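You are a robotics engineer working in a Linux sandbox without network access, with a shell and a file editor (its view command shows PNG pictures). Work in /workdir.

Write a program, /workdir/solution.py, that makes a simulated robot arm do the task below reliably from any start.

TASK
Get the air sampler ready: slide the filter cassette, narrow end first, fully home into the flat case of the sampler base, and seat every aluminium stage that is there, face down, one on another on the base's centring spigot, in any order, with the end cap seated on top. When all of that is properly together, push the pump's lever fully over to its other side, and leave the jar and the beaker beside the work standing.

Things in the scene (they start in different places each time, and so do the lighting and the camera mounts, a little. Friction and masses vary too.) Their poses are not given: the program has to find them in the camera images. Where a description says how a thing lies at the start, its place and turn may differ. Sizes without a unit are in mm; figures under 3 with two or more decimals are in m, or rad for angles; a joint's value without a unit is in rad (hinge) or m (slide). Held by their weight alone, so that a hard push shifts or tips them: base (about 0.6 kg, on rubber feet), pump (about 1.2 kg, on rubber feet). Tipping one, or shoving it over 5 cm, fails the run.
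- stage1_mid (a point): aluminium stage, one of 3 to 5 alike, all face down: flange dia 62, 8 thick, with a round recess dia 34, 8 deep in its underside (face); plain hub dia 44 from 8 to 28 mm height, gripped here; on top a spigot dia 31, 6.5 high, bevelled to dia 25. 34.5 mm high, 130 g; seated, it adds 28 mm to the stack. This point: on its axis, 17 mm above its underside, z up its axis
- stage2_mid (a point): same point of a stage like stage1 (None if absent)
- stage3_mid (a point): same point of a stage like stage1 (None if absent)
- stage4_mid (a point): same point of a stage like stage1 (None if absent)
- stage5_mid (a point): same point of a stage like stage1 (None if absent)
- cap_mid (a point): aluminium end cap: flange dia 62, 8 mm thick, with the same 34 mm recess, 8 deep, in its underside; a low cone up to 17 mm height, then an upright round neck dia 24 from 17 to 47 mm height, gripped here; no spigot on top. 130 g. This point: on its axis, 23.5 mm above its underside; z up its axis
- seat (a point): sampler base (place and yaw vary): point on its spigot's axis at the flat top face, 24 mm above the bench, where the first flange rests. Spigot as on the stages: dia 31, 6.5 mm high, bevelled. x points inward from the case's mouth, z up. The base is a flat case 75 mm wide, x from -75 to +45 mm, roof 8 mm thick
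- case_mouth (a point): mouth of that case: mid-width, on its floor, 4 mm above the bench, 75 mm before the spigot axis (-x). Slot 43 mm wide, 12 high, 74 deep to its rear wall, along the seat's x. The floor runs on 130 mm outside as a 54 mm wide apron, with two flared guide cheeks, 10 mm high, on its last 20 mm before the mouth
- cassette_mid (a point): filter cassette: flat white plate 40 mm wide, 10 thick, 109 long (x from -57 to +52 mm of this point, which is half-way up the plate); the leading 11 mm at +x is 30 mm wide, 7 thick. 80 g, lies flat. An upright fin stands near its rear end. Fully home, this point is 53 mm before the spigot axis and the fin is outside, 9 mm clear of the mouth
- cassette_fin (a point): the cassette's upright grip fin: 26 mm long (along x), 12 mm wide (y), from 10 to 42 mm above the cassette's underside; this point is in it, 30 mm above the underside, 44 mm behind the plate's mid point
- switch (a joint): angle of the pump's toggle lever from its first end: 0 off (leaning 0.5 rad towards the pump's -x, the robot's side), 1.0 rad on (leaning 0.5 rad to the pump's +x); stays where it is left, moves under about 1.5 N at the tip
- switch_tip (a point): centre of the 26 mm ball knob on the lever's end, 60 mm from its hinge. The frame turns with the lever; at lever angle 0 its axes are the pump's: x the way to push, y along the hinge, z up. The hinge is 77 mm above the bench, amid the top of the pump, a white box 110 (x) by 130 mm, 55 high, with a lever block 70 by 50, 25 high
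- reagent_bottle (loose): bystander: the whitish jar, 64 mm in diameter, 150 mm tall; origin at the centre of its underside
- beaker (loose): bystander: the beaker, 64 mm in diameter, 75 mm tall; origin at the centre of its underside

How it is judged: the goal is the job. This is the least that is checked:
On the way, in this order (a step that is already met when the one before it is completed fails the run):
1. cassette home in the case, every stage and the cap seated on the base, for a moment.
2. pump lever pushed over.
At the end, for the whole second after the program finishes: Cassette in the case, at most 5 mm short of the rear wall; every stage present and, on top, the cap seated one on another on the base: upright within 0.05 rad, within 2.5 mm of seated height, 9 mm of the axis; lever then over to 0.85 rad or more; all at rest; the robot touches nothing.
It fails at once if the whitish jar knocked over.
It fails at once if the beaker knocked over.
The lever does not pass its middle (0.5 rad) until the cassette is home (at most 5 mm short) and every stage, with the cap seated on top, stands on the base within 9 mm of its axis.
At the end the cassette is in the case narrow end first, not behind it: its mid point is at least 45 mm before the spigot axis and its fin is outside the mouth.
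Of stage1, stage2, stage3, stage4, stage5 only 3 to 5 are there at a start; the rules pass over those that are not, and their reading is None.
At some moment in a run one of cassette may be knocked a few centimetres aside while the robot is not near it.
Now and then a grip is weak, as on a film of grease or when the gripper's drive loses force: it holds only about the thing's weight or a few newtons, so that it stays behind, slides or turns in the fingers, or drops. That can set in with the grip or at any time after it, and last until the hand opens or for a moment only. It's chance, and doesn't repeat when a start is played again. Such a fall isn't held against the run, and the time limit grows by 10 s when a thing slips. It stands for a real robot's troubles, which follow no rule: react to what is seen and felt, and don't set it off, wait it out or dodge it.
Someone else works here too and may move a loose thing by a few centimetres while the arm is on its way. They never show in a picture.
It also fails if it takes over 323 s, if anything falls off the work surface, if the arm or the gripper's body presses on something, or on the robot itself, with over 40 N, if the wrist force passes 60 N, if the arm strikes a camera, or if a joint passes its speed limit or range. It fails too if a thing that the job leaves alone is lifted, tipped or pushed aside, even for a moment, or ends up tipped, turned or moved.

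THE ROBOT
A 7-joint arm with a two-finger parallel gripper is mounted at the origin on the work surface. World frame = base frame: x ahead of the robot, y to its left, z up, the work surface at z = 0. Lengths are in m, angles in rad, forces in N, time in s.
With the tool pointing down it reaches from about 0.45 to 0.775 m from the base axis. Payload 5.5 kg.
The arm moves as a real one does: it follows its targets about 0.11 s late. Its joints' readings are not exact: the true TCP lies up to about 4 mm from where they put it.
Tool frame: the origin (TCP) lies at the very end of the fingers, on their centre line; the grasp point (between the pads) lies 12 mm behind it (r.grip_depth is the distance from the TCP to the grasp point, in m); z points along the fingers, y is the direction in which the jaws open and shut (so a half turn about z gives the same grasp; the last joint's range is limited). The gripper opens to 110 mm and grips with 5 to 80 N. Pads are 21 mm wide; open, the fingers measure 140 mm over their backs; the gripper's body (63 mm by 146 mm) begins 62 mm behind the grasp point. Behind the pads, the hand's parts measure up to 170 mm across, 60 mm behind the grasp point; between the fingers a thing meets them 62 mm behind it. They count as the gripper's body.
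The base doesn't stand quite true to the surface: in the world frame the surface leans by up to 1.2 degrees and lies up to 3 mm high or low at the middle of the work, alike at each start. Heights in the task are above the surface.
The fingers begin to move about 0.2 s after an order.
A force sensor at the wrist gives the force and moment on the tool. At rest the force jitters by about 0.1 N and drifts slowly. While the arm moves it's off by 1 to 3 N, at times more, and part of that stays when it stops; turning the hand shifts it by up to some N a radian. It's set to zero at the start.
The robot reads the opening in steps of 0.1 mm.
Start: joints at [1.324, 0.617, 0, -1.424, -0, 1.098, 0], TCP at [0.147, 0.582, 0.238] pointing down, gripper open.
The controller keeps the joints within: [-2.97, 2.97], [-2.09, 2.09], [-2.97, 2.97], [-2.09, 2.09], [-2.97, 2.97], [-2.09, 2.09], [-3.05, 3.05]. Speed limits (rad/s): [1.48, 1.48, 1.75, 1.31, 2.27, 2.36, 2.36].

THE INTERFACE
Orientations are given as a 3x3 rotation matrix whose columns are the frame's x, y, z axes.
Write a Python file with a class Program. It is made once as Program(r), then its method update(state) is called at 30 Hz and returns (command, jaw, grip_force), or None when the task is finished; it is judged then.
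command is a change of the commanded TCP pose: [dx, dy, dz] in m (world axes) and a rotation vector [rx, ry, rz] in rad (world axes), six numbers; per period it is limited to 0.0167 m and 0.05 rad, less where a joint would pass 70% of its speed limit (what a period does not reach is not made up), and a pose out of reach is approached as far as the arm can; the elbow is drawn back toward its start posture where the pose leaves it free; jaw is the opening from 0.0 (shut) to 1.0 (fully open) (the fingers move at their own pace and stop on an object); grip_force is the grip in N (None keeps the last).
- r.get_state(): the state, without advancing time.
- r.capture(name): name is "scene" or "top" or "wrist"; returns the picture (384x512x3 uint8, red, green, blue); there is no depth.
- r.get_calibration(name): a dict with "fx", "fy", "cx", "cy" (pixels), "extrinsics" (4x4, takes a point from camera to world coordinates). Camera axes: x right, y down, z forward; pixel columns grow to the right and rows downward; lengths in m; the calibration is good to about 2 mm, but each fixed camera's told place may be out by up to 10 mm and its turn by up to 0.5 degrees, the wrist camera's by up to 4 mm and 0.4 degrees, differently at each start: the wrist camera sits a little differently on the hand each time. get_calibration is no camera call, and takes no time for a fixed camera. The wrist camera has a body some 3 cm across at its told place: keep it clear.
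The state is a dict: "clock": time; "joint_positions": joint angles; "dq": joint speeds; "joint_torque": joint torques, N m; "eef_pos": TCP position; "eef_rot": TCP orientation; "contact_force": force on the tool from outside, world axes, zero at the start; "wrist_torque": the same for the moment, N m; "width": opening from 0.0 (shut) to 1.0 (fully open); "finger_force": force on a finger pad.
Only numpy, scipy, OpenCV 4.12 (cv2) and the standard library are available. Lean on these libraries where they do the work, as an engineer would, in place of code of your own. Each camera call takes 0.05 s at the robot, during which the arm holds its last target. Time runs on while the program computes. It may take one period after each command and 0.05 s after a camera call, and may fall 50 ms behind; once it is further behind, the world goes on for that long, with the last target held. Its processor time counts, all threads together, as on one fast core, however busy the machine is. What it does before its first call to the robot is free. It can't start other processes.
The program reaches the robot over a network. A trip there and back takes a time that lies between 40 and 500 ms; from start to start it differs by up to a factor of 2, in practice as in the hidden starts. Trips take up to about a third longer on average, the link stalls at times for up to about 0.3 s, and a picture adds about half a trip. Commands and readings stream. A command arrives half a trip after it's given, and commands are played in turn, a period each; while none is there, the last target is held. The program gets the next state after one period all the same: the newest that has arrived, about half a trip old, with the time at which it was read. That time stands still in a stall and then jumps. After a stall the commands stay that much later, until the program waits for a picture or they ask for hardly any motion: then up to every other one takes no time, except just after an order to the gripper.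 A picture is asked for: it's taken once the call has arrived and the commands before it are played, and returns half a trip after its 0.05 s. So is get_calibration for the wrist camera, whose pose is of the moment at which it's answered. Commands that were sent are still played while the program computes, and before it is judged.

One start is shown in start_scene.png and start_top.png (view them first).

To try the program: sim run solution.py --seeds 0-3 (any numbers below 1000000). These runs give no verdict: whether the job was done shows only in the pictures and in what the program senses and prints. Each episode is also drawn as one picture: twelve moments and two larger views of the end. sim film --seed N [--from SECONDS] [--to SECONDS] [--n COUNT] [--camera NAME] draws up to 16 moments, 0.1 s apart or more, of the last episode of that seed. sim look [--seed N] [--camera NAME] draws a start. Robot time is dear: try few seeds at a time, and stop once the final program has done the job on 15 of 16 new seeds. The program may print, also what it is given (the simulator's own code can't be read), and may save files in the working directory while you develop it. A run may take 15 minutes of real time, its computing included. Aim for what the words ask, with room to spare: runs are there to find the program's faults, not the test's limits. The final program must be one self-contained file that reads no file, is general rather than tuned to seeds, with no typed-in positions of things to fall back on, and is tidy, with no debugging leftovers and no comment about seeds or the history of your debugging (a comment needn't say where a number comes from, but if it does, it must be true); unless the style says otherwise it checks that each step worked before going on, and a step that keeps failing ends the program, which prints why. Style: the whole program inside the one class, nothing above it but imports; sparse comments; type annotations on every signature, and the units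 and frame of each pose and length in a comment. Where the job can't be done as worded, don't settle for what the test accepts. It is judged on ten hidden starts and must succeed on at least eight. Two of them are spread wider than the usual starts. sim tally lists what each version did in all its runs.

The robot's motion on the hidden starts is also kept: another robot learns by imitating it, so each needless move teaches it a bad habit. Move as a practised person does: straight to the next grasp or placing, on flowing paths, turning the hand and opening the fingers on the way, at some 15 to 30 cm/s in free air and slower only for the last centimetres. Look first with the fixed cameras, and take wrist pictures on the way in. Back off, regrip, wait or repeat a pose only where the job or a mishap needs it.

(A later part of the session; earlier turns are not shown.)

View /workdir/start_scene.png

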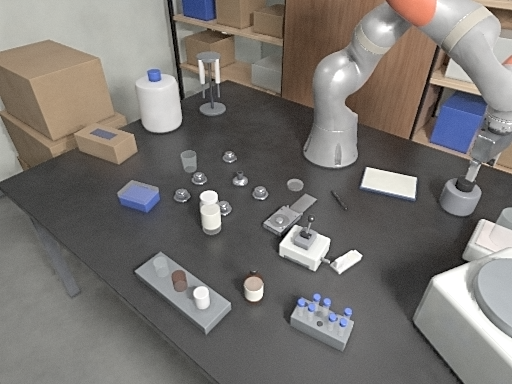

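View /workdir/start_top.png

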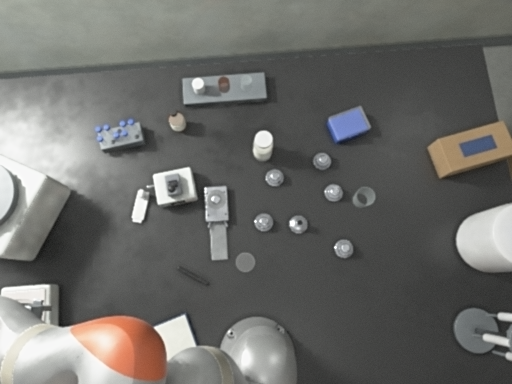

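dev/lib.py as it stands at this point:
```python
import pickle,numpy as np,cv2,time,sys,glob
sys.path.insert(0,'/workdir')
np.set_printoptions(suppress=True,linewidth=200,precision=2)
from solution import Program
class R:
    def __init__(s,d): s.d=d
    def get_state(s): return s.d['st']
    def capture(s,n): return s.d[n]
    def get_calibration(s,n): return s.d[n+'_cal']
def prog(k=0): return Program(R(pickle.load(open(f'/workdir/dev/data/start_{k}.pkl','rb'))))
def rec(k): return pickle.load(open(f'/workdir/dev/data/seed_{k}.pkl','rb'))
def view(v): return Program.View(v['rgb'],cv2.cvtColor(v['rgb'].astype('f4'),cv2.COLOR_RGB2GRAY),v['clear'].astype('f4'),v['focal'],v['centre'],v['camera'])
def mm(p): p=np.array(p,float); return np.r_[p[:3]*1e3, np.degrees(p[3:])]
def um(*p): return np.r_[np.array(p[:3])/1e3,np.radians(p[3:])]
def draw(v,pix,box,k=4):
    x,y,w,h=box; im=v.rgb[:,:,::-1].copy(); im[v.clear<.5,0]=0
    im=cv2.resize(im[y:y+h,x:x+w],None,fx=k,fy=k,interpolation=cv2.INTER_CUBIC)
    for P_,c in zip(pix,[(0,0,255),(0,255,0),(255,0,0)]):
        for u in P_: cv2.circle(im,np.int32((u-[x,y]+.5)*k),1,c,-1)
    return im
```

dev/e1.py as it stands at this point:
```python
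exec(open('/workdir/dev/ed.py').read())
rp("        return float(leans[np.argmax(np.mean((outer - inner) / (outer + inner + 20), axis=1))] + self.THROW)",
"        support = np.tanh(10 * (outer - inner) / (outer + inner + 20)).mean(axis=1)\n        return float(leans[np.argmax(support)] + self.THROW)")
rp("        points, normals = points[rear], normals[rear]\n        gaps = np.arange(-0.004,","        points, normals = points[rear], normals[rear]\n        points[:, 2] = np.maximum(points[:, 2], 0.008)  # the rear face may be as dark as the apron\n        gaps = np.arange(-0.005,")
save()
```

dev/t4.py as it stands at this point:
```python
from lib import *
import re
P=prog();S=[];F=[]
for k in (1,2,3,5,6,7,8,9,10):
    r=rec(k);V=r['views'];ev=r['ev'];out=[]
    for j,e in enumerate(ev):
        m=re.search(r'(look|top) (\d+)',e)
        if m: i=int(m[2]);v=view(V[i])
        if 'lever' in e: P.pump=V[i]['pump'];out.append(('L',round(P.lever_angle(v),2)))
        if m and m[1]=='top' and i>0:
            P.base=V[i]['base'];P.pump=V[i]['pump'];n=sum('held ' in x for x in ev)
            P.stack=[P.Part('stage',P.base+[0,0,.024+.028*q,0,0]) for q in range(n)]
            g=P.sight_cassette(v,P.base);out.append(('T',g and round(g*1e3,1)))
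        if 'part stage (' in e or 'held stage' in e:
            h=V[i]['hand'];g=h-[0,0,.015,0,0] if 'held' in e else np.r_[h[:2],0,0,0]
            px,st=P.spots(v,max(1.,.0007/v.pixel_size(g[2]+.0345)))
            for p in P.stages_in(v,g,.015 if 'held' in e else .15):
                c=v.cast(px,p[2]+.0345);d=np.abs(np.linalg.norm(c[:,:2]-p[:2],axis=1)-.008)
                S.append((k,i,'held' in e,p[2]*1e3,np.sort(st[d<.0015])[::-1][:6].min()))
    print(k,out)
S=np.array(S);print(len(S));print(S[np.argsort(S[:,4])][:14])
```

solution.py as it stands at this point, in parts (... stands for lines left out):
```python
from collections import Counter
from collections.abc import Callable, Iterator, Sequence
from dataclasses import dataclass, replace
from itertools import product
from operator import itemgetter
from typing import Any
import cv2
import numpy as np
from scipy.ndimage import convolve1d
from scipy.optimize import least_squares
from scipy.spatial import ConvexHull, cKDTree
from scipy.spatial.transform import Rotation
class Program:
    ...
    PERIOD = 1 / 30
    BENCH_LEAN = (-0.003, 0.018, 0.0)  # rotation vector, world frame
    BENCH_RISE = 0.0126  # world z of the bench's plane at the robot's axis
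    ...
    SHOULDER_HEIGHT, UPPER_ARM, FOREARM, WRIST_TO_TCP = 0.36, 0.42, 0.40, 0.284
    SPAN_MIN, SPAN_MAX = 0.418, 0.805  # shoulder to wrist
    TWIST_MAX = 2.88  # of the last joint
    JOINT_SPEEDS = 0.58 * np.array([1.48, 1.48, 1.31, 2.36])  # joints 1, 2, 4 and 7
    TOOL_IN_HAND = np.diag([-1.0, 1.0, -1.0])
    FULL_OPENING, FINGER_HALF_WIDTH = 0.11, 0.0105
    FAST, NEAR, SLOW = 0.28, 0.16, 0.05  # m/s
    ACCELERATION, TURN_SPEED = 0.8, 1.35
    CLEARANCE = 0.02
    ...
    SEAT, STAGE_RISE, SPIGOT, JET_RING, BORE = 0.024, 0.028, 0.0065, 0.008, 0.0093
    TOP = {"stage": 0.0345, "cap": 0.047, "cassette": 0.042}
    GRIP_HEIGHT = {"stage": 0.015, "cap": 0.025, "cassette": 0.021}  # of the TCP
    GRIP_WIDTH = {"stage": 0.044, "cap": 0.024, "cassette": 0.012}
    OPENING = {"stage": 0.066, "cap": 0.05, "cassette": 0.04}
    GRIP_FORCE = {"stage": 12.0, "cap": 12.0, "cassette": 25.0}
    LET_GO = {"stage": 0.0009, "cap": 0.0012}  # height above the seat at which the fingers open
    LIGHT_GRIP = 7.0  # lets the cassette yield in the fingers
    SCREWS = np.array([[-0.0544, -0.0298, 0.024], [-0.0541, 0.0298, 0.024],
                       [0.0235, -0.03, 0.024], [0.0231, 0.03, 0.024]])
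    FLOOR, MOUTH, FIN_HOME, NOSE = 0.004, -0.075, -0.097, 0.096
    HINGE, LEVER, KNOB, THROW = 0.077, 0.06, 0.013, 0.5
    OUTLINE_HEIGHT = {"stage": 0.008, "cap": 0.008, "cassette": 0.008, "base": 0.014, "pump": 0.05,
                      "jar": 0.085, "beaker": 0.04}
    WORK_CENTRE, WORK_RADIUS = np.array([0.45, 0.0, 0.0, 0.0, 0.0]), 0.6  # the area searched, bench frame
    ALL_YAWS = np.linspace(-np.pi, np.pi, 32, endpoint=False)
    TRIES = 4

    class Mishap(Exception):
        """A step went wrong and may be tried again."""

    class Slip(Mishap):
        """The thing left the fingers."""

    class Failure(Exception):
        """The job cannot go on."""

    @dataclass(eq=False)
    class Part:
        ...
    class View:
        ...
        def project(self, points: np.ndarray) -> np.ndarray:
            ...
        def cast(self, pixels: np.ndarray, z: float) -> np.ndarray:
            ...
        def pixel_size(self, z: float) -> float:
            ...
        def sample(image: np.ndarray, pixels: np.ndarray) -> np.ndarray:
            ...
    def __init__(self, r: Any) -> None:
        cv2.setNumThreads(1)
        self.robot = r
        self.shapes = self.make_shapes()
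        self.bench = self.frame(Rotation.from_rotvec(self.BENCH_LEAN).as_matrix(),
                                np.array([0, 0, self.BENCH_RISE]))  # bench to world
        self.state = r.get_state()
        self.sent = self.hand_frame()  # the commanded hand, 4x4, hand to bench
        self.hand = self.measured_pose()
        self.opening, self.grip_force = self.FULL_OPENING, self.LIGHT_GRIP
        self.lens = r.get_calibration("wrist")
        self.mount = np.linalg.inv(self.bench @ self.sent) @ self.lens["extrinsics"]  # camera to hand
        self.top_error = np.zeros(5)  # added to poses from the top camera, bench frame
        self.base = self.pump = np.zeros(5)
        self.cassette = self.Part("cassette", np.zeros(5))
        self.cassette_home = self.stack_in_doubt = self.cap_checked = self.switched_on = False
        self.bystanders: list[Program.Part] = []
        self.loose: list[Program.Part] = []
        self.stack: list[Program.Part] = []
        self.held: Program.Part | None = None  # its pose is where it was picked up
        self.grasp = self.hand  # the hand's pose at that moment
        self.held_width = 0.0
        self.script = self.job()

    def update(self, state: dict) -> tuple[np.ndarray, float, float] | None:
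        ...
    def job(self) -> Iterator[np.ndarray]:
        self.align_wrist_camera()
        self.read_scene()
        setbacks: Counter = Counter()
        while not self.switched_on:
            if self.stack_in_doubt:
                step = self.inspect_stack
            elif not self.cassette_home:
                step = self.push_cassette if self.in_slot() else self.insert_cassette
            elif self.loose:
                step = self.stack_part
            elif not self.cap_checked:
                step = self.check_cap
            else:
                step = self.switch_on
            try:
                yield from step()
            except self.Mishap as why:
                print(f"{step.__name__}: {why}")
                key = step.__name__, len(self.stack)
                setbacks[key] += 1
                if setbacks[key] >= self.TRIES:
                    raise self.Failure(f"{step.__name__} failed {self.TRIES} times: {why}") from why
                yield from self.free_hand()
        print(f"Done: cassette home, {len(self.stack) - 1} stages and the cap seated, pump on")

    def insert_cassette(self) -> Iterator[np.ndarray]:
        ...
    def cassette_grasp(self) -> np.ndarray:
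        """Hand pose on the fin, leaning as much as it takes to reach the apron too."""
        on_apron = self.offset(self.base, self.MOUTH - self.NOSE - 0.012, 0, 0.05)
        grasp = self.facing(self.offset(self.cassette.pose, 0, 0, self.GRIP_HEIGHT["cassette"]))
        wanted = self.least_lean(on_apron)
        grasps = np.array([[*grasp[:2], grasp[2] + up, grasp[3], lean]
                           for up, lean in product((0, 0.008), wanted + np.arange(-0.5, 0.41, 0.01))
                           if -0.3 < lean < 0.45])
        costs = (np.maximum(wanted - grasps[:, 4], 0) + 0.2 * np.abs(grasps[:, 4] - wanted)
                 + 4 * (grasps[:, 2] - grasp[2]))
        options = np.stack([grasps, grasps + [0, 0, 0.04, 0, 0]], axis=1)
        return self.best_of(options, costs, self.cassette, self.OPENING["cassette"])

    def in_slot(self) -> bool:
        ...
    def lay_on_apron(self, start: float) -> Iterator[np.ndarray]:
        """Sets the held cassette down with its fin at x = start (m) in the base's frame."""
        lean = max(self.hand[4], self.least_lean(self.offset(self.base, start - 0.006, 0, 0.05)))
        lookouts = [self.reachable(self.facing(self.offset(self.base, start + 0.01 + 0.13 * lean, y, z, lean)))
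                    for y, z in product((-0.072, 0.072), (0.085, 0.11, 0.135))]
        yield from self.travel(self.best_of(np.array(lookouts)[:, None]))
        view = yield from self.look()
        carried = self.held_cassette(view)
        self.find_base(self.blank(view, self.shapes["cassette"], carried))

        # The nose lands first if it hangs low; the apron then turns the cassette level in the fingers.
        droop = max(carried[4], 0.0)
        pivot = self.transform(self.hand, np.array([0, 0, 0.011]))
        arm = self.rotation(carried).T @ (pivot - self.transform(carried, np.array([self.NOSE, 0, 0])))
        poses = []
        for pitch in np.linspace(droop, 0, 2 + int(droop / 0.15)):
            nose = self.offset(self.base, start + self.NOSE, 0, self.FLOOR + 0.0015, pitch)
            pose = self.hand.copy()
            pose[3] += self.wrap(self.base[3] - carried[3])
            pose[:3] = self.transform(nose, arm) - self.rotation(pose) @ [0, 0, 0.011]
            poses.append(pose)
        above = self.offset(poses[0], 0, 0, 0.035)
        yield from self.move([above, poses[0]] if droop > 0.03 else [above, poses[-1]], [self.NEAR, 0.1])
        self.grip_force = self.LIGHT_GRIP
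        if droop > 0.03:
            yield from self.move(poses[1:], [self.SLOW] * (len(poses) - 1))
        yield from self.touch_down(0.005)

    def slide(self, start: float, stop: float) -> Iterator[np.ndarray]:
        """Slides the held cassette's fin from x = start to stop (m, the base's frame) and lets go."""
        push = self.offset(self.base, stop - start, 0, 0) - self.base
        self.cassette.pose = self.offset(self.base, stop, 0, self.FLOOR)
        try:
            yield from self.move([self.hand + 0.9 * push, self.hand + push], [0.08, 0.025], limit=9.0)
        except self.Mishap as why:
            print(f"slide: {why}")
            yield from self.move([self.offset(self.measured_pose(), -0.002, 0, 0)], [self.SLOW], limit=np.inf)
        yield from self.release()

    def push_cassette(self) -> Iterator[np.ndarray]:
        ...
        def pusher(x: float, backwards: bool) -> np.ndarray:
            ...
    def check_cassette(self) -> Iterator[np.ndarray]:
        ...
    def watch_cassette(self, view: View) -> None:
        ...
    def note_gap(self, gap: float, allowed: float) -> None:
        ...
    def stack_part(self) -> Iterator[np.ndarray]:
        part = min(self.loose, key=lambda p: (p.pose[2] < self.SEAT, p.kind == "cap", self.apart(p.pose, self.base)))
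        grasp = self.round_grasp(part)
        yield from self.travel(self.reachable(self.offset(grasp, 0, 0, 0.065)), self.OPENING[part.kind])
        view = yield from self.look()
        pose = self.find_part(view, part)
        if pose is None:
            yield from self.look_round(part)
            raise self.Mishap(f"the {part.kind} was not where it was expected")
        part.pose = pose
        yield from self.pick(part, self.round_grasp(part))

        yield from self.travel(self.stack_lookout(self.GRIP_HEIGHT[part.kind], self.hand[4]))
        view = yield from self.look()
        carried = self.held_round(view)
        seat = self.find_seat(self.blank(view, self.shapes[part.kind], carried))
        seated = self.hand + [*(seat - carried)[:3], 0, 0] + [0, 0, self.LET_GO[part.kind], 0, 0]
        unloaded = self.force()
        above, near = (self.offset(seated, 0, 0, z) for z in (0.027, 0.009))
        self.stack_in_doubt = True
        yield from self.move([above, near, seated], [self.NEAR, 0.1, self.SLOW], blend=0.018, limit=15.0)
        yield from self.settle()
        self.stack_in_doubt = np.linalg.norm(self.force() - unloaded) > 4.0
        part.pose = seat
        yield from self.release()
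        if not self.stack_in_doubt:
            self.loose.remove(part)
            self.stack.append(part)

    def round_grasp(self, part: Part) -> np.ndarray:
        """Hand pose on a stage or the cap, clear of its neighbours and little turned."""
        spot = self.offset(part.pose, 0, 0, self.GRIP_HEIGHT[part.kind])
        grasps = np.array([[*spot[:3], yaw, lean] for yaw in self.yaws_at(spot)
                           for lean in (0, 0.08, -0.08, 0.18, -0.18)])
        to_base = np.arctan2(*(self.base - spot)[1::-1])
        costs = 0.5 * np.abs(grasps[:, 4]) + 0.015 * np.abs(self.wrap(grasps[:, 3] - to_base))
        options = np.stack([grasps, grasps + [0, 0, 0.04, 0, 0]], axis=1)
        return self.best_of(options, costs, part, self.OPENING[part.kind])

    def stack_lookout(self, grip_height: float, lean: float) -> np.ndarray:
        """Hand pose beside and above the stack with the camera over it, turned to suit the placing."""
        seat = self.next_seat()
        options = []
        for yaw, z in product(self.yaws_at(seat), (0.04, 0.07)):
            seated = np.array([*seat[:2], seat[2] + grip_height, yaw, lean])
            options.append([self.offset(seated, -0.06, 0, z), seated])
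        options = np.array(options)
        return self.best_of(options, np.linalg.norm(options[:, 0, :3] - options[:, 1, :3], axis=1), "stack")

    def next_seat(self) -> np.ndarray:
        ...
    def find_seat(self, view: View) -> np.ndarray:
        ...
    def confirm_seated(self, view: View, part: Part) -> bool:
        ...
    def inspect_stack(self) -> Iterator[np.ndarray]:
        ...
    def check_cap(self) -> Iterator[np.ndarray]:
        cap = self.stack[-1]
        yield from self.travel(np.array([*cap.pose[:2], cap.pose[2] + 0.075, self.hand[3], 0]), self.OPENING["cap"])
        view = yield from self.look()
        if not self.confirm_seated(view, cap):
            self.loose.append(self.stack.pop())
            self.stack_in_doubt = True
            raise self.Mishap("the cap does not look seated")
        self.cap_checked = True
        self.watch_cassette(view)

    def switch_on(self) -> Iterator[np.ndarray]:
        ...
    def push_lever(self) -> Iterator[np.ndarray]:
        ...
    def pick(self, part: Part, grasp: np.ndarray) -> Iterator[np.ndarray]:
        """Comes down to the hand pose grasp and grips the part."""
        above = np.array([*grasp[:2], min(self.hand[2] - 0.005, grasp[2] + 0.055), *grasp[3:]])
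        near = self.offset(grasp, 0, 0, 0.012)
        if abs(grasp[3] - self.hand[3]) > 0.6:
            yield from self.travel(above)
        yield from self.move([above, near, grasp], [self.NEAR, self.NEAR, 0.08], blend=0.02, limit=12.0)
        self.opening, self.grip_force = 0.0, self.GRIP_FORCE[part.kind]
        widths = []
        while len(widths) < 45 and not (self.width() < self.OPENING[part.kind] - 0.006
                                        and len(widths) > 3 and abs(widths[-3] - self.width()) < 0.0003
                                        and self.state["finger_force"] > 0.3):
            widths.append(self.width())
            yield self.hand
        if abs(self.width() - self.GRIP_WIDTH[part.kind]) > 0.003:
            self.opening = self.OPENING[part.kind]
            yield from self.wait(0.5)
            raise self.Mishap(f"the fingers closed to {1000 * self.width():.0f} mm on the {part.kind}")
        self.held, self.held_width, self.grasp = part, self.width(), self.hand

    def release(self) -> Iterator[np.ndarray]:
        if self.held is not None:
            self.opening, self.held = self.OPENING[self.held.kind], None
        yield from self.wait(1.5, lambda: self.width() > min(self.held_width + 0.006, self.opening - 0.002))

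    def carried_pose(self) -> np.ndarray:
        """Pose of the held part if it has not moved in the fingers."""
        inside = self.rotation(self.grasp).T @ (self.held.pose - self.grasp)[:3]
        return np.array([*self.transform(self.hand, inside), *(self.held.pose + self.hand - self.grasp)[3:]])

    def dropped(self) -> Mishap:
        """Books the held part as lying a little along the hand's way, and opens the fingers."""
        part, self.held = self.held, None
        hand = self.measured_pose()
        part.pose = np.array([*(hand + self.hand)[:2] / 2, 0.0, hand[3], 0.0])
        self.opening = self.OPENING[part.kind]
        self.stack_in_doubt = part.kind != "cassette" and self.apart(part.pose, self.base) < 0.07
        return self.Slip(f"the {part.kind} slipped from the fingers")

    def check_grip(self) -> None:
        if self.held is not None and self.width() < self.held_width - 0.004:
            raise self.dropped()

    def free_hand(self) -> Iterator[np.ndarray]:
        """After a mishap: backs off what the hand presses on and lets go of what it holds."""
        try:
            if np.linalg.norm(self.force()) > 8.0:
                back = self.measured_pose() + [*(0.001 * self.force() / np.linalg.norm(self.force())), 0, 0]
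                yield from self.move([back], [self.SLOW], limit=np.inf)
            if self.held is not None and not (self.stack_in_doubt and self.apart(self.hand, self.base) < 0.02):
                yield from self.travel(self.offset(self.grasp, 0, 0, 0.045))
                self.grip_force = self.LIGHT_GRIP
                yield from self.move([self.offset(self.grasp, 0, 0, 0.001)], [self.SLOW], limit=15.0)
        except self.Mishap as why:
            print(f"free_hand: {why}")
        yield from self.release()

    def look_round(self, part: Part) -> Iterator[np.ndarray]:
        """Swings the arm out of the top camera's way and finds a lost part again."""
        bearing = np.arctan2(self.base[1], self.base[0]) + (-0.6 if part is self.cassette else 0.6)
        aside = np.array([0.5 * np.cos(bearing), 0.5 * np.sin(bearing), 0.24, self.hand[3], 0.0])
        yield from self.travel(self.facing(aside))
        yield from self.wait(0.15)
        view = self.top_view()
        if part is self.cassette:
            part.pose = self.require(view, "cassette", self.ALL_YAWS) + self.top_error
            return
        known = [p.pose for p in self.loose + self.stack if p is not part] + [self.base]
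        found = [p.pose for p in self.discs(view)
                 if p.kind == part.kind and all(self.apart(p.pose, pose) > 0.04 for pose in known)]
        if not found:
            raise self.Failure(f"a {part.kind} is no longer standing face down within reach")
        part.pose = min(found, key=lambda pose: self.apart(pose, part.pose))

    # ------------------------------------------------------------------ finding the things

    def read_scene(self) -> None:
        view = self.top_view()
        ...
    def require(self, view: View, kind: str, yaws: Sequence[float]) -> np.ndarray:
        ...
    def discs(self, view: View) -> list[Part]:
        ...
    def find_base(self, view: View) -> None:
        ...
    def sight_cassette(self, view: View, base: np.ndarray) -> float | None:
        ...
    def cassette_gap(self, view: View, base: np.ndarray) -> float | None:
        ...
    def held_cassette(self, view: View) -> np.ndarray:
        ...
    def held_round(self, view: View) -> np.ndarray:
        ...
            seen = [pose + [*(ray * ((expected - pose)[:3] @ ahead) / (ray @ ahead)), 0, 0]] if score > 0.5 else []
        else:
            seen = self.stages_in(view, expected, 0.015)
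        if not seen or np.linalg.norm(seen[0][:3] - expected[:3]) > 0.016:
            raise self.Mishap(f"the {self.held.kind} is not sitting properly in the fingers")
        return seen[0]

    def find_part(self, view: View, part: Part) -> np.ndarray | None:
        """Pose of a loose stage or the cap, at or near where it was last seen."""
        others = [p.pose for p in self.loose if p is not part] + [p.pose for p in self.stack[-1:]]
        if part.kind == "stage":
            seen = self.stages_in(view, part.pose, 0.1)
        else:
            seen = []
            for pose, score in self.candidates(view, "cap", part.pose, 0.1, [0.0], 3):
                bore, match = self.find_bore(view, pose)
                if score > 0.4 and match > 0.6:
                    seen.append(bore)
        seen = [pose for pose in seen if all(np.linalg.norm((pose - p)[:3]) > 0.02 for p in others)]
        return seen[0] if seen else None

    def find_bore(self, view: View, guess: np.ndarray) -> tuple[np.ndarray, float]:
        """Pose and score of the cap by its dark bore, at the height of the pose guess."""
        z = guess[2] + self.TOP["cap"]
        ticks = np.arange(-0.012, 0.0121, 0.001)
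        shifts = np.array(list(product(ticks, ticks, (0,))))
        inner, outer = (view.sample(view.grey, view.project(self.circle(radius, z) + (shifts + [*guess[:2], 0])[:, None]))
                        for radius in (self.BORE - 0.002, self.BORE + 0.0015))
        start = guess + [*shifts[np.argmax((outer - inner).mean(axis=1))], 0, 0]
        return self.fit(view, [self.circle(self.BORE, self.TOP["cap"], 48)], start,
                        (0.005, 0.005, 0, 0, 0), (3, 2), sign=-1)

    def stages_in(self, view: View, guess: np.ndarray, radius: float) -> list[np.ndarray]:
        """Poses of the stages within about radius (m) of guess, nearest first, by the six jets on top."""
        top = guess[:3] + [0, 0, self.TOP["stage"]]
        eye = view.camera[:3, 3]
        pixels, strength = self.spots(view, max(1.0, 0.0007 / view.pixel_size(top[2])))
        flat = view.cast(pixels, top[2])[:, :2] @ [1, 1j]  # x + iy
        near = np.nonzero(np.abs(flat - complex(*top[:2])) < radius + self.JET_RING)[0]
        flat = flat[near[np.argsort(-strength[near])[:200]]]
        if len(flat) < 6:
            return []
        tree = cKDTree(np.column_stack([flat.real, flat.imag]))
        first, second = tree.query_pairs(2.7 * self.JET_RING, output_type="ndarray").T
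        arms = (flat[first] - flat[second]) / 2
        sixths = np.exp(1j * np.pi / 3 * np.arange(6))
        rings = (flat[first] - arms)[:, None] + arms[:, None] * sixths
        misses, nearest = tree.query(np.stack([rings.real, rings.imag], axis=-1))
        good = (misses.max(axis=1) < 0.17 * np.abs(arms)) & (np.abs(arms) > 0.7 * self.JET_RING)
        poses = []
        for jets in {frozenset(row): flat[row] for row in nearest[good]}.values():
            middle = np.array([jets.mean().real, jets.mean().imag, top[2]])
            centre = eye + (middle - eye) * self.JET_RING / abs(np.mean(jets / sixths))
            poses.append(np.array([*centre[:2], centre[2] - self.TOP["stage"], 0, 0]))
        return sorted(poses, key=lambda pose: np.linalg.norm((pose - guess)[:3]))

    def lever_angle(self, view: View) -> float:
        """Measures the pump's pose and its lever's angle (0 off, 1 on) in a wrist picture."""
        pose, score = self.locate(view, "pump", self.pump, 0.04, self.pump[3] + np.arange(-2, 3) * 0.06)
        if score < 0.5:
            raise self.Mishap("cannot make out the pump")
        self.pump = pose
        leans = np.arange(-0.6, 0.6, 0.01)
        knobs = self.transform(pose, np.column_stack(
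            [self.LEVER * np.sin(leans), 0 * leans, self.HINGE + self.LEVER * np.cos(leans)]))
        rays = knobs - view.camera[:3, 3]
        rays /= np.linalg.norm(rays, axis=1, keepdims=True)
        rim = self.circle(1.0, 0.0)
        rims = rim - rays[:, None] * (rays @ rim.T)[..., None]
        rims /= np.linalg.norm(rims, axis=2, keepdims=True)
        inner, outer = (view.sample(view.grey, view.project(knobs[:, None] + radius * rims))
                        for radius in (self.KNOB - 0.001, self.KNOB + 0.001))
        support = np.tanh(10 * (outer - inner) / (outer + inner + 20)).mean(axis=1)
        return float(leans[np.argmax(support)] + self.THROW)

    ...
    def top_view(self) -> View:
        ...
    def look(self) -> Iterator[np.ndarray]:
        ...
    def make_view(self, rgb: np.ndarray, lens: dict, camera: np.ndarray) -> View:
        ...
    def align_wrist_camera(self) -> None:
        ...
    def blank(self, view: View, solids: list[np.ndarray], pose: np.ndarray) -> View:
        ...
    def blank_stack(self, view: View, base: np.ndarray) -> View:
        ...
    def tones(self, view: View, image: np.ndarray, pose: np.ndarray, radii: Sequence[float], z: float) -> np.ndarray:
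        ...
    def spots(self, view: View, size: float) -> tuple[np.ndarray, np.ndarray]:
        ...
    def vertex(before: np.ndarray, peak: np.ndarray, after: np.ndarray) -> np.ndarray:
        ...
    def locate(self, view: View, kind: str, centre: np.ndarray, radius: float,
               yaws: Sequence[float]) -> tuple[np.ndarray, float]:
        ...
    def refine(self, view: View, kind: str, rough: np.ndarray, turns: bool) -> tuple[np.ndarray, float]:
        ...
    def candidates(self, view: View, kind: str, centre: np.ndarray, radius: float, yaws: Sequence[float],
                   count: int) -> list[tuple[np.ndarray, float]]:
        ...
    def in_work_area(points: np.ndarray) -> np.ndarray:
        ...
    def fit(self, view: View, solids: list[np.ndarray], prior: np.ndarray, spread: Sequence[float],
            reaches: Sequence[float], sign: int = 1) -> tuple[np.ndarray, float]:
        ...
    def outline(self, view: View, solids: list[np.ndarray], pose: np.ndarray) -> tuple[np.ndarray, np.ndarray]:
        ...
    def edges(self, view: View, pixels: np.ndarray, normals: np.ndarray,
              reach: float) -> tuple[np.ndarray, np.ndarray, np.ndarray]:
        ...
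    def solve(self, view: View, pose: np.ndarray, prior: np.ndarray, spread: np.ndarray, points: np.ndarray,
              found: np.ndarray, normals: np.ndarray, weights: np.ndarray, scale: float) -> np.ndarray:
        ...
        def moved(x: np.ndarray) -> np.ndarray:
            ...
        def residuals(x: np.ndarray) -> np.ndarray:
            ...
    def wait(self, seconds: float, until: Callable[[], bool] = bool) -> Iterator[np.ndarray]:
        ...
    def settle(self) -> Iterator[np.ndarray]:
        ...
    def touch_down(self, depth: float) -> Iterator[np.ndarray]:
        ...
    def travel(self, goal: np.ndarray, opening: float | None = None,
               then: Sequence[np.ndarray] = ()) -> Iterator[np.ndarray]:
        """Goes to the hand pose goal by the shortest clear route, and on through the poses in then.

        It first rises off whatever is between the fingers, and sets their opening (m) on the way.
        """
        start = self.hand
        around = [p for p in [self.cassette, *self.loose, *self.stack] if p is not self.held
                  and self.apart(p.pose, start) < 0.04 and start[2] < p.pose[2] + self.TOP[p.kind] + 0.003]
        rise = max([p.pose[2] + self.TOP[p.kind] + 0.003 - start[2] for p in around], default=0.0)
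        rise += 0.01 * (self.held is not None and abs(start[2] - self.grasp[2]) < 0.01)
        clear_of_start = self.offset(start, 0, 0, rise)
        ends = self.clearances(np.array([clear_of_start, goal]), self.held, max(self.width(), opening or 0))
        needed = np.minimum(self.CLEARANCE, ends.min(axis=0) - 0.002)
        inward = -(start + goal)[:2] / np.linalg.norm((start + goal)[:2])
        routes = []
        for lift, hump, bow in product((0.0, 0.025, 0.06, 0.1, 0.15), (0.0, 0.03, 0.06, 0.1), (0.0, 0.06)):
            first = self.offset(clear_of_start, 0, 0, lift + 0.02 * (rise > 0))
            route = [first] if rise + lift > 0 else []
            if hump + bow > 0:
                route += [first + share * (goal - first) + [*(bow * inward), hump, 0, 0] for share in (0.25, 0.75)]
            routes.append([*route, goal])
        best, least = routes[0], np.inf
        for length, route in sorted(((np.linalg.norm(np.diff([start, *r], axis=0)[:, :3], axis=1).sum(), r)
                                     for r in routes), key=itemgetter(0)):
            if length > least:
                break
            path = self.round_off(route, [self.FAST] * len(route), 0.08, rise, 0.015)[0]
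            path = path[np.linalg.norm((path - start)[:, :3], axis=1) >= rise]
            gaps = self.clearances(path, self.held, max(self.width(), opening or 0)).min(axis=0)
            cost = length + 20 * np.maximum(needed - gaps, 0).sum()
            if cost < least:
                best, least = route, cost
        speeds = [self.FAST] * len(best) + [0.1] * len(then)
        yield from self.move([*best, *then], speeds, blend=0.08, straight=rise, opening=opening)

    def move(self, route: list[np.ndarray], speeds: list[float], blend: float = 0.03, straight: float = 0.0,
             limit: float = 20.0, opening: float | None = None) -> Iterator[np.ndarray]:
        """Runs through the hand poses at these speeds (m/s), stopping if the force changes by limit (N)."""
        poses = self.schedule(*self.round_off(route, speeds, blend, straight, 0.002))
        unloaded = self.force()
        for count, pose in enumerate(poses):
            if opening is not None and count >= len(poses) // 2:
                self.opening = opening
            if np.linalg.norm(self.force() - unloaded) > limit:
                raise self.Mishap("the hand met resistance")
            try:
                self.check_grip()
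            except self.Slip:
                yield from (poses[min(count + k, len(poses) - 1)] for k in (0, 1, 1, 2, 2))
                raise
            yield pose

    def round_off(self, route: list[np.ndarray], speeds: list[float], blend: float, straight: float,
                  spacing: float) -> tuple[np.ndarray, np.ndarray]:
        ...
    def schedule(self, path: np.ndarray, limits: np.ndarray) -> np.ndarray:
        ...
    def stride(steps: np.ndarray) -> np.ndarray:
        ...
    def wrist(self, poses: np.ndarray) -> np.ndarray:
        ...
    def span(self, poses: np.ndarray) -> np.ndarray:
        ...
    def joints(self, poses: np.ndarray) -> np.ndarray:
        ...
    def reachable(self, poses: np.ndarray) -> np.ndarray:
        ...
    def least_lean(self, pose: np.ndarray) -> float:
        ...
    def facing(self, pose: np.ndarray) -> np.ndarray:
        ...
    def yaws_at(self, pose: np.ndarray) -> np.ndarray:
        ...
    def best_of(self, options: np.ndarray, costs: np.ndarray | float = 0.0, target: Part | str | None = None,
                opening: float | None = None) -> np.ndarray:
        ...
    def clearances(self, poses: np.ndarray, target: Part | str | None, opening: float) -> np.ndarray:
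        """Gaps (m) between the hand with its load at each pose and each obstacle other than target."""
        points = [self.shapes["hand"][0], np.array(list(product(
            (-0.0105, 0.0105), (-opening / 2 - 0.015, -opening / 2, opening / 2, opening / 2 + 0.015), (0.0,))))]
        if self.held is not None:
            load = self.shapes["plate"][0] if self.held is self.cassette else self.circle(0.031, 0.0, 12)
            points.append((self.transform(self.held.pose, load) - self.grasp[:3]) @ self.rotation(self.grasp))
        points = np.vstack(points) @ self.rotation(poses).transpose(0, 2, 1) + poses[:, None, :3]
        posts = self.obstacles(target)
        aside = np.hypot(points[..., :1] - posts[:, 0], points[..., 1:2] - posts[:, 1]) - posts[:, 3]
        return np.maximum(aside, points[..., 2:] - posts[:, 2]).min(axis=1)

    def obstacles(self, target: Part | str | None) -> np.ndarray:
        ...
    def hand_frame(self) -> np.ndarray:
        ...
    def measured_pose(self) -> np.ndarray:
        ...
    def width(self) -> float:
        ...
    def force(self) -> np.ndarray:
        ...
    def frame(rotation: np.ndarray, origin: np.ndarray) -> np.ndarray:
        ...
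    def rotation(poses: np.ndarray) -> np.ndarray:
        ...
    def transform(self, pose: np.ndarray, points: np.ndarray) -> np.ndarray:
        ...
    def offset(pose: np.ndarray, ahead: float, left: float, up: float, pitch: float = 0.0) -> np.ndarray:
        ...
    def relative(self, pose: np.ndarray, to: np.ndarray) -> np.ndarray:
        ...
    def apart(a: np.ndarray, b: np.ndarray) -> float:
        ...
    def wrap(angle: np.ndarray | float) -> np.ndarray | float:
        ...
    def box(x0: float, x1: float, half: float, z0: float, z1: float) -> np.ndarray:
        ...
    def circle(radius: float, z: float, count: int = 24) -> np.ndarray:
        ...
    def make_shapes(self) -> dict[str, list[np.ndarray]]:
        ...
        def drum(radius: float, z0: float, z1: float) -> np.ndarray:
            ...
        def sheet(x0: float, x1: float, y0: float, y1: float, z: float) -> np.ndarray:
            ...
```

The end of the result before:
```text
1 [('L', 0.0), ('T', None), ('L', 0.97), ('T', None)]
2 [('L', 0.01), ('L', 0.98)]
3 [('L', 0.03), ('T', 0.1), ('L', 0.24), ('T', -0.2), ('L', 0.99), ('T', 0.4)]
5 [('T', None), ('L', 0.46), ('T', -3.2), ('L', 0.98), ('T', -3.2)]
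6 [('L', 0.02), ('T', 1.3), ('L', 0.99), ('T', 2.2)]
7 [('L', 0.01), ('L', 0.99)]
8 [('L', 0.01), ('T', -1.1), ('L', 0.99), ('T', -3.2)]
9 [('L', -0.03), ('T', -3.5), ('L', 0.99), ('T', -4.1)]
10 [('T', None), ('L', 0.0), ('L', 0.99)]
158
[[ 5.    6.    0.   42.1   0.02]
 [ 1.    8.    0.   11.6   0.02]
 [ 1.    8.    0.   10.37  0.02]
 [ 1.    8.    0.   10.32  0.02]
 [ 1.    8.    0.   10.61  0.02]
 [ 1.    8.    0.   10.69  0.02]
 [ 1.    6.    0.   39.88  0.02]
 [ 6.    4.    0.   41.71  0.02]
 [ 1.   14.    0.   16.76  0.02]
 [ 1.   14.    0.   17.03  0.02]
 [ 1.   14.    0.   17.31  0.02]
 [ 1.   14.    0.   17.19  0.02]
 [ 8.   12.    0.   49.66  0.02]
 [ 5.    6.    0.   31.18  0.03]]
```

```bash
cd /workdir; cat >> dev/t4.py <<'E'
ok=(np.abs(S[:,3])<3)|(S[:,2]>0);print('true',np.sort(S[ok,4])[:12].round(3)*100);print('other',S[~ok][np.argsort(-S[~ok,4])][:12]*[1,1,1,1,100])
V=rec(5)['views'][16];v=view(V);P.pump=V['pump'];P.lever_angle(v);pose=P.pump
pts=[]
for lean in(-.5,-.04):
    k=P.transform(pose,np.array([.06*np.sin(lean),0,.077+.06*np.cos(lean)]));pts.append(v.project(k+P.circle(.013,0)))
cv2.imwrite('dev/m.png',draw(v,pts,(220,50,130,140),6))
E
python3 dev/t4.py | tail -14
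```

View /workdir/dev/m.png

```text
 [ 5.    6.    0.   31.18  0.03]]
true [ 4.7  4.8  5.2  5.6  6.   6.3  7.8 10.  10.2 11.1 11.1 11.2]
other [[ 2.    4.    0.   36.68  5.22]
 [10.    5.    0.    8.26  4.88]
 [10.    5.    0.    7.47  4.88]
 [10.    4.    0.   10.4   4.76]
 [10.    4.    0.   10.22  4.76]
 [10.    4.    0.   11.93  4.76]
 [ 5.   10.    0.   17.07  4.68]
 [ 5.   10.    0.   17.23  4.68]
 [ 5.   10.    0.   16.7   4.68]
 [ 5.   10.    0.   16.91  4.68]
 [ 5.   10.    0.   16.74  4.68]
 [ 5.   10.    0.   17.06  4.68]]
```

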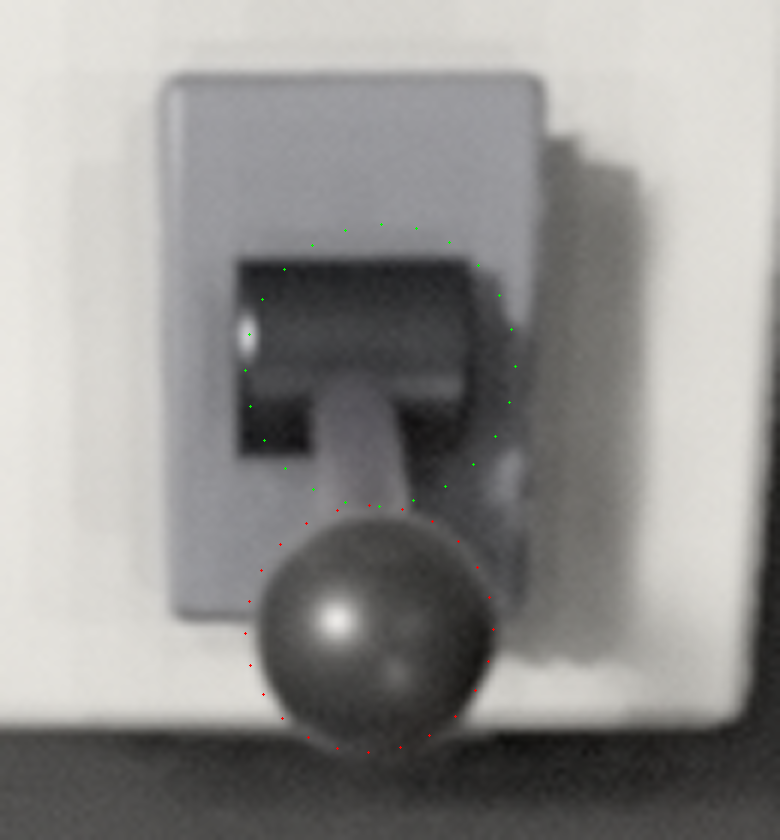

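```bash
cd /workdir; cat > dev/e1.py <<'E'
exec(open('/workdir/dev/ed.py').read())
rp("(self.KNOB - 0.001, self.KNOB + 0.001)","(self.KNOB - 0.0025, self.KNOB + 0.001)")
between("    def find_part(","    def find_bore(",'''    def find_part(self, view: View, part: Part) -> np.ndarray | None:
        """Pose of a loose stage or the cap, at or near where it was last seen."""
        sightings = self.stages_in(view, part.pose, 0.12) if part.kind == "stage" else self.caps_in(view, part.pose, 0.12)
        others = [p.pose for p in self.loose + self.stack if p is not part]
        for sighting in sightings[:6]:
            if all(np.linalg.norm((sighting - pose)[:3]) > 0.02 for pose in others):
                pose, score = self.fit_flange(view, part.kind, sighting)
                if score > (0.3 if self.apart(pose, self.base) < 0.05 else 0.5):
                    return pose
        return None

    def fit_flange(self, view: View, kind: str, sighting: np.ndarray) -> tuple[np.ndarray, float]:
        """Pose and score of a round part, level or tilted, whose top is seen as that of the pose sighting."""
        top = np.array([0, 0, self.TOP[kind]])
        pixel = view.project(sighting[:3] + top)

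        def match(heights: np.ndarray, yaws: Sequence[float], tilts: Sequence[float]) -> tuple[np.ndarray, float]:
            tops = [view.cast(pixel, sighting[2] + top[2] + height) for height in heights]
            poses = np.array([[*point, yaw, tilt] for point, yaw, tilt in product(tops, yaws, tilts)])
            turns = self.rotation(poses)
            poses[:, :3] -= turns @ top
            rim = view.project(self.circle(0.0305, 0.006, 32) @ turns.transpose(0, 2, 1) + poses[:, None, :3])
            outward = rim - rim.mean(axis=1, keepdims=True)
            outward *= 1.7 / np.linalg.norm(outward, axis=2, keepdims=True)
            inner, outer, clear = (view.sample(view.grey, rim - outward), view.sample(view.grey, rim + outward),
                                   view.sample(view.clear, rim))
            steps = np.tanh(5 * (inner - outer) / (inner + outer + 20)) * clear
            scores = steps.sum(axis=1) / np.maximum(clear.sum(axis=1), 16)
            return poses[np.argmax(scores)], float(scores.max())

        pose, score = match(np.zeros(1) if kind == "stage" else np.arange(-0.03, 0.031, 0.002), [0.0], [0.0])
        if score < 0.7:
            tilted = match(np.arange(-0.03, 0.031, 0.003), self.ALL_YAWS[::2], np.arange(0.0, 0.66, 0.07))
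            if tilted[1] > score + 0.12:
                return tilted
        if kind == "cap":
            z = self.fit(view, self.shapes[kind], pose, (0.003, 0.003, 0.003, 0, 0), (2, 2))[0][2]
            pose[:3] = view.cast(pixel, z + top[2]) - top
        return pose, score

    def caps_in(self, view: View, guess: np.ndarray, radius: float) -> list[np.ndarray]:
        """Level poses, at the height of guess and within radius (m) of it, of what may be the cap's bore."""
        z = guess[2] + self.TOP["cap"]
        pixels, strength = self.spots(view, 0.7 * self.BORE / view.pixel_size(z))
        poses = [np.array([*point[:2], guess[2], 0, 0]) for point in view.cast(pixels[np.argsort(-strength)], z)]
        fits = [self.find_bore(view, pose) for pose in [p for p in poses if self.apart(p, guess) < radius][:4]]
        return [pose for pose, score in sorted(fits, key=itemgetter(1), reverse=True) if score > 0.35]

''')
rp("        flat = flat[near[np.argsort(-strength[near])[:200]]]\n","        near = near[strength[near] > 0.03]\n        flat = flat[near[np.argsort(-strength[near])[:200]]]\n")
rp("misses.max(axis=1) < 0.17","misses.max(axis=1) < 0.22")
between("        spot = self.offset(part.pose, 0, 0, self.GRIP","        to_base =",'''        spot = self.transform(part.pose, np.array([0, 0, self.GRIP_HEIGHT[part.kind]]))
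        grasps = np.array([[*spot, yaw, lean] for yaw in self.yaws_at(spot) for lean in (0, 0.08, -0.08, 0.18, -0.18)])
        tilt, turn = part.pose[4], grasps[:, 3] - part.pose[3]
''')
between("        to_base =","        options = np.stack([grasps, grasps + [0, 0, 0.04, 0, 0]], axis=1)\n        return self.best_of(options, costs, part,",'''        to_base = np.arctan2(*(self.base[:2] - spot[:2])[::-1])
        costs = (0.5 * np.abs(grasps[:, 4]) + 0.015 * np.abs(self.wrap(grasps[:, 3] - to_base))
                 + 2.0 * np.abs(tilt * np.sin(turn)))
        grasps[:, 4] += tilt * np.cos(turn)
''')
rp('''        yield from self.pick(part, self.round_grasp(part))

        yield from self.travel(self.stack_lookout(self.GRIP_HEIGHT[part.kind], self.hand[4]))
''','''        grasp = self.round_grasp(part)
        yield from self.pick(part, grasp)
        part.pose[3:] = grasp[3], pose[4] * np.cos(grasp[3] - pose[3])  # the jaws take out the rest of a tilt

        yield from self.travel(self.stack_lookout(self.GRIP_HEIGHT[part.kind], grasp[4] - part.pose[4]))
''')
rp("yield from self.travel(self.reachable(self.offset(grasp, 0, 0, 0.065)), self.OPENING[part.kind])","yield from self.travel(self.reachable(self.offset(grasp, 0, 0, 0.065, -grasp[4])), self.OPENING[part.kind])")
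rp("self.offset(seated, -0.06, 0, z)","self.offset(seated, -0.07, 0, z)")
rp("        if abs(grasp[3] - self.hand[3]) > 0.6:","        if np.abs(grasp - self.hand)[3:].max() > 0.4:")
# grip failure message
rp('''        if abs(self.width() - self.GRIP_WIDTH[part.kind]) > 0.003:
            self.opening = self.OPENING[part.kind]
            yield from self.wait(0.5)
            raise self.Mishap(f"the fingers closed to {1000 * self.width():.0f} mm on the {part.kind}")
        self.held, self.held_width, self.grasp = part, self.width(), self.hand
''','''        self.held_width = self.width()
        if abs(self.held_width - self.GRIP_WIDTH[part.kind]) > 0.003:
            self.opening = self.OPENING[part.kind]
            yield from self.wait(1.0, lambda: self.width() > self.opening - 0.003)
            raise self.Mishap(f"the fingers closed to {1000 * self.held_width:.0f} mm on the {part.kind}")
        self.held, self.grasp = part, self.hand
''')
between("        widths = []","        self.held_width = self.width()",'''        widths = [self.width()] * 3
        for _ in range(45):
            yield self.hand
            widths.append(self.width())
            stopped = self.width() < widths[0] - 0.005 and abs(widths[-3] - self.width()) < 0.0003
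            if stopped and (self.state["finger_force"] > 0.3 or self.width() < 0.003):
                break
''')
between("    def dropped(","    def look_round(",'''    def check_grip(self) -> None:
        if self.held is not None and self.width() < self.held_width - 0.004:
            hand = self.measured_pose()
            self.slipped_at = np.array([*(hand + self.hand)[:2] / 2, 0.0, hand[3], 0.0])
            raise self.Slip(f"the {self.held.kind} slipped in the fingers")

    def free_hand(self, why: Mishap) -> Iterator[np.ndarray]:
        """After a mishap: backs off what the hand presses on and sets down what it still holds."""
        part, lift = self.held, 0.001
        try:
            if isinstance(why, self.Slip):
                self.held = None
                yield from self.wait(0.3, lambda: self.width() < 0.02)
                if part.kind != "stage" or self.width() < 0.024:
                    raise why
                self.held, self.held_width = part, self.width()  # caught by its spigot
                lift += self.TOP["stage"] - self.GRIP_HEIGHT["stage"]
            if np.linalg.norm(self.force()) > 8.0:
                back = self.measured_pose() + [*(0.001 * self.force() / np.linalg.norm(self.force())), 0, 0]
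                yield from self.move([back], [self.SLOW], limit=np.inf)
            if part is not None and not (self.stack_in_doubt and self.apart(self.hand, self.base) < 0.012):
                self.stack_in_doubt &= any(self.apart(p.pose, self.base) < 0.012 for p in self.loose)
                yield from self.travel(self.offset(self.grasp, 0, 0, lift + 0.045))
                self.grip_force = self.LIGHT_GRIP
                yield from self.move([self.offset(self.grasp, 0, 0, lift)], [self.SLOW], limit=10.0)
        except self.Slip:
            self.held, self.opening, part.pose = None, self.OPENING[part.kind], self.slipped_at
            self.stack_in_doubt = part is not self.cassette and self.apart(part.pose, self.base) < 0.04
        except self.Mishap as another:
            print(f"free_hand: {another}")
        if self.held is not None:
            yield from self.release()

''')
rp("yield from self.free_hand()","yield from self.free_hand(why)")
rp('''        if self.held is not None:
            self.opening, self.held = self.OPENING[self.held.kind], None
        yield from self.wait(1.5, lambda: self.width() > min(self.held_width + 0.006, self.opening - 0.002))''','''        self.opening, self.held = self.OPENING[self.held.kind], None
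        yield from self.wait(1.5, lambda: self.width() > self.held_width + 0.006)''')
rp('''        except self.Mishap as why:
            print(f"slide: {why}")''','''        except self.Slip:
            raise
        except self.Mishap as why:
            print(f"slide: {why}")''')
rp("        self.held_width = 0.0\n","        self.held_width = 0.0\n        self.slipped_at = np.zeros(5)  # where a part that left the fingers should have landed\n")
rp('"""The thing left the fingers."""','"""The fingers closed further on the part they held."""')
rp("self.FLOOR + 0.0015, pitch)","self.FLOOR + 0.001, pitch)")
rp("self.touch_down(0.005)","self.touch_down(0.007)")
rp('''        yield from self.travel(np.array([*cap.pose[:2], cap.pose[2] + 0.075, self.hand[3], 0]), self.OPENING["cap"])''','''        fingers_hide_cassette = abs(self.wrap(self.hand[3] - self.base[3])) < 1.2
        yield from self.travel(self.reachable(np.array([*cap.pose[:2], cap.pose[2] + 0.075, self.hand[3], 0])),
                               self.FULL_OPENING if fingers_hide_cassette else self.OPENING["cap"])''')
# keep loads from passing over things
rp("(0.0, 0.03, 0.06, 0.1), (0.0, 0.06)):","(0.0, 0.03, 0.06, 0.1), (0.0, 0.06, -0.06, 0.11)):")
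rp("            if hump + bow > 0:","            if hump or bow:")
rp('''            cost = length + 20 * np.maximum(needed - gaps, 0).sum()
''','''            cost = length + 20 * np.maximum(needed - gaps, 0).sum()
            if self.held is not None:  # it might fall, so better not over the glassware
                cost += 3 * sum(max(0.075 - np.linalg.norm(path[:, :2] - thing.pose[:2], axis=1).min(), 0)
                                for thing in self.bystanders)
''')
rp('''            path = path[np.linalg.norm((path - start)[:, :3], axis=1) >= rise]
''','''            path = np.vstack([path[np.linalg.norm((path - start)[:, :3], axis=1) >= rise], goal])
''')
save()
s=open('/workdir/dev/wrap.txt').read()
s=s.replace("def free_hand(s):","def free_hand(s,w):").replace("super().free_hand()","super().free_hand(w)").replace("s.say('  MISHAP',","s.say('  MISHAP',w,").replace("(mm(p)[:3],'d'","(mm(p),'d'")
open('/workdir/dev/wrap.txt','w').write(s)
E
python3 dev/e1.py; python3 dev/t4.py | head -9; cat > dev/t5.py <<'E'
from lib import *
import re
P=prog();out=[]
for k in (1,2,3,5,6,7,8,9,10):
    r=rec(k);V=r['views']
    for e in r['ev']:
        m=re.search(r'(look|top) (\d+)',e)
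        if m: i=int(m[2])
        m=re.search(r'part (\w+) \(array\(\[(.*?)\]',e)
        if m:
            v=view(V[i]);P.base=V[i]['base'];t=time.process_time();part=P.Part(m[1],np.r_[V[i]['hand'][:2],0,0,0]);p=P.find_part(v,part);t=time.process_time()-t
            old=np.array([float(x) for x in m[2].split(',')])[:3]
            sc=P.fit_flange(v,m[1],p)[1] if p is not None else 0
            if p is None or np.abs(mm(p)[:3]-old).max()>.6 or p[4] or sc<.75 or m[1]=='cap': print(k,i,m[1],None if p is None else (mm(p)[:3]-old,mm(p)[3:]),round(sc,2),round(t,3))
E
OMP_NUM_THREADS=1 python3 dev/t5.py
```

```text
1 [('L', 0.01), ('T', None), ('L', 0.97), ('T', None)]
2 [('L', 0.03), ('L', 0.99)]
3 [('L', 0.03), ('T', 0.1), ('L', 0.22), ('T', -0.2), ('L', 0.99), ('T', 0.4)]
5 [('T', None), ('L', 0.01), ('T', -3.2), ('L', 0.99), ('T', -3.2)]
6 [('L', 0.03), ('T', 1.3), ('L', 1.0), ('T', 2.2)]
7 [('L', 0.03), ('L', 0.99)]
8 [('L', 0.01), ('T', -1.1), ('L', 1.0), ('T', -3.2)]
9 [('L', -0.04), ('T', -3.5), ('L', 0.99), ('T', -4.1)]
10 [('T', None), ('L', 0.0), ('L', 0.99)]
1 13 stage (array([ 0.03, -0.02,  0.01]), array([0., 0.])) 0.7 0.016
1 16 cap (array([-0.06,  0.22,  0.42]), array([0., 0.])) 0.9 0.115
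2 14 cap (array([0.18, 0.24, 0.73]), array([0., 0.])) 0.93 0.09
3 14 cap (array([0.05, 0.11, 0.29]), array([0., 0.])) 0.94 0.07
5 12 cap (array([0.11, 0.2 , 0.59]), array([0., 0.])) 0.96 0.045
6 14 cap (array([0.09, 0.26, 0.64]), array([0., 0.])) 0.93 0.056
7 11 stage (array([ 0.01, -0.04,  0.03]), array([0., 0.])) 0.74 0.01
7 15 cap (array([-0.07,  0.15,  0.51]), array([0., 0.])) 0.94 0.11
8 11 stage (array([  4.53,  32.95, -22.01]), array([0., 0.])) 0.94 0.013
8 14 cap (array([0.09, 0.25, 0.76]), array([0., 0.])) 0.94 0.106
9 9 stage (array([-0.04,  0.05,  0.03]), array([0., 0.])) 0.71 0.014
9 13 cap (array([-0.09,  0.22,  0.58]), array([0., 0.])) 0.89 0.113
10 11 cap (array([0.26, 0.17, 0.79]), array([0., 0.])) 0.9 0.114
```

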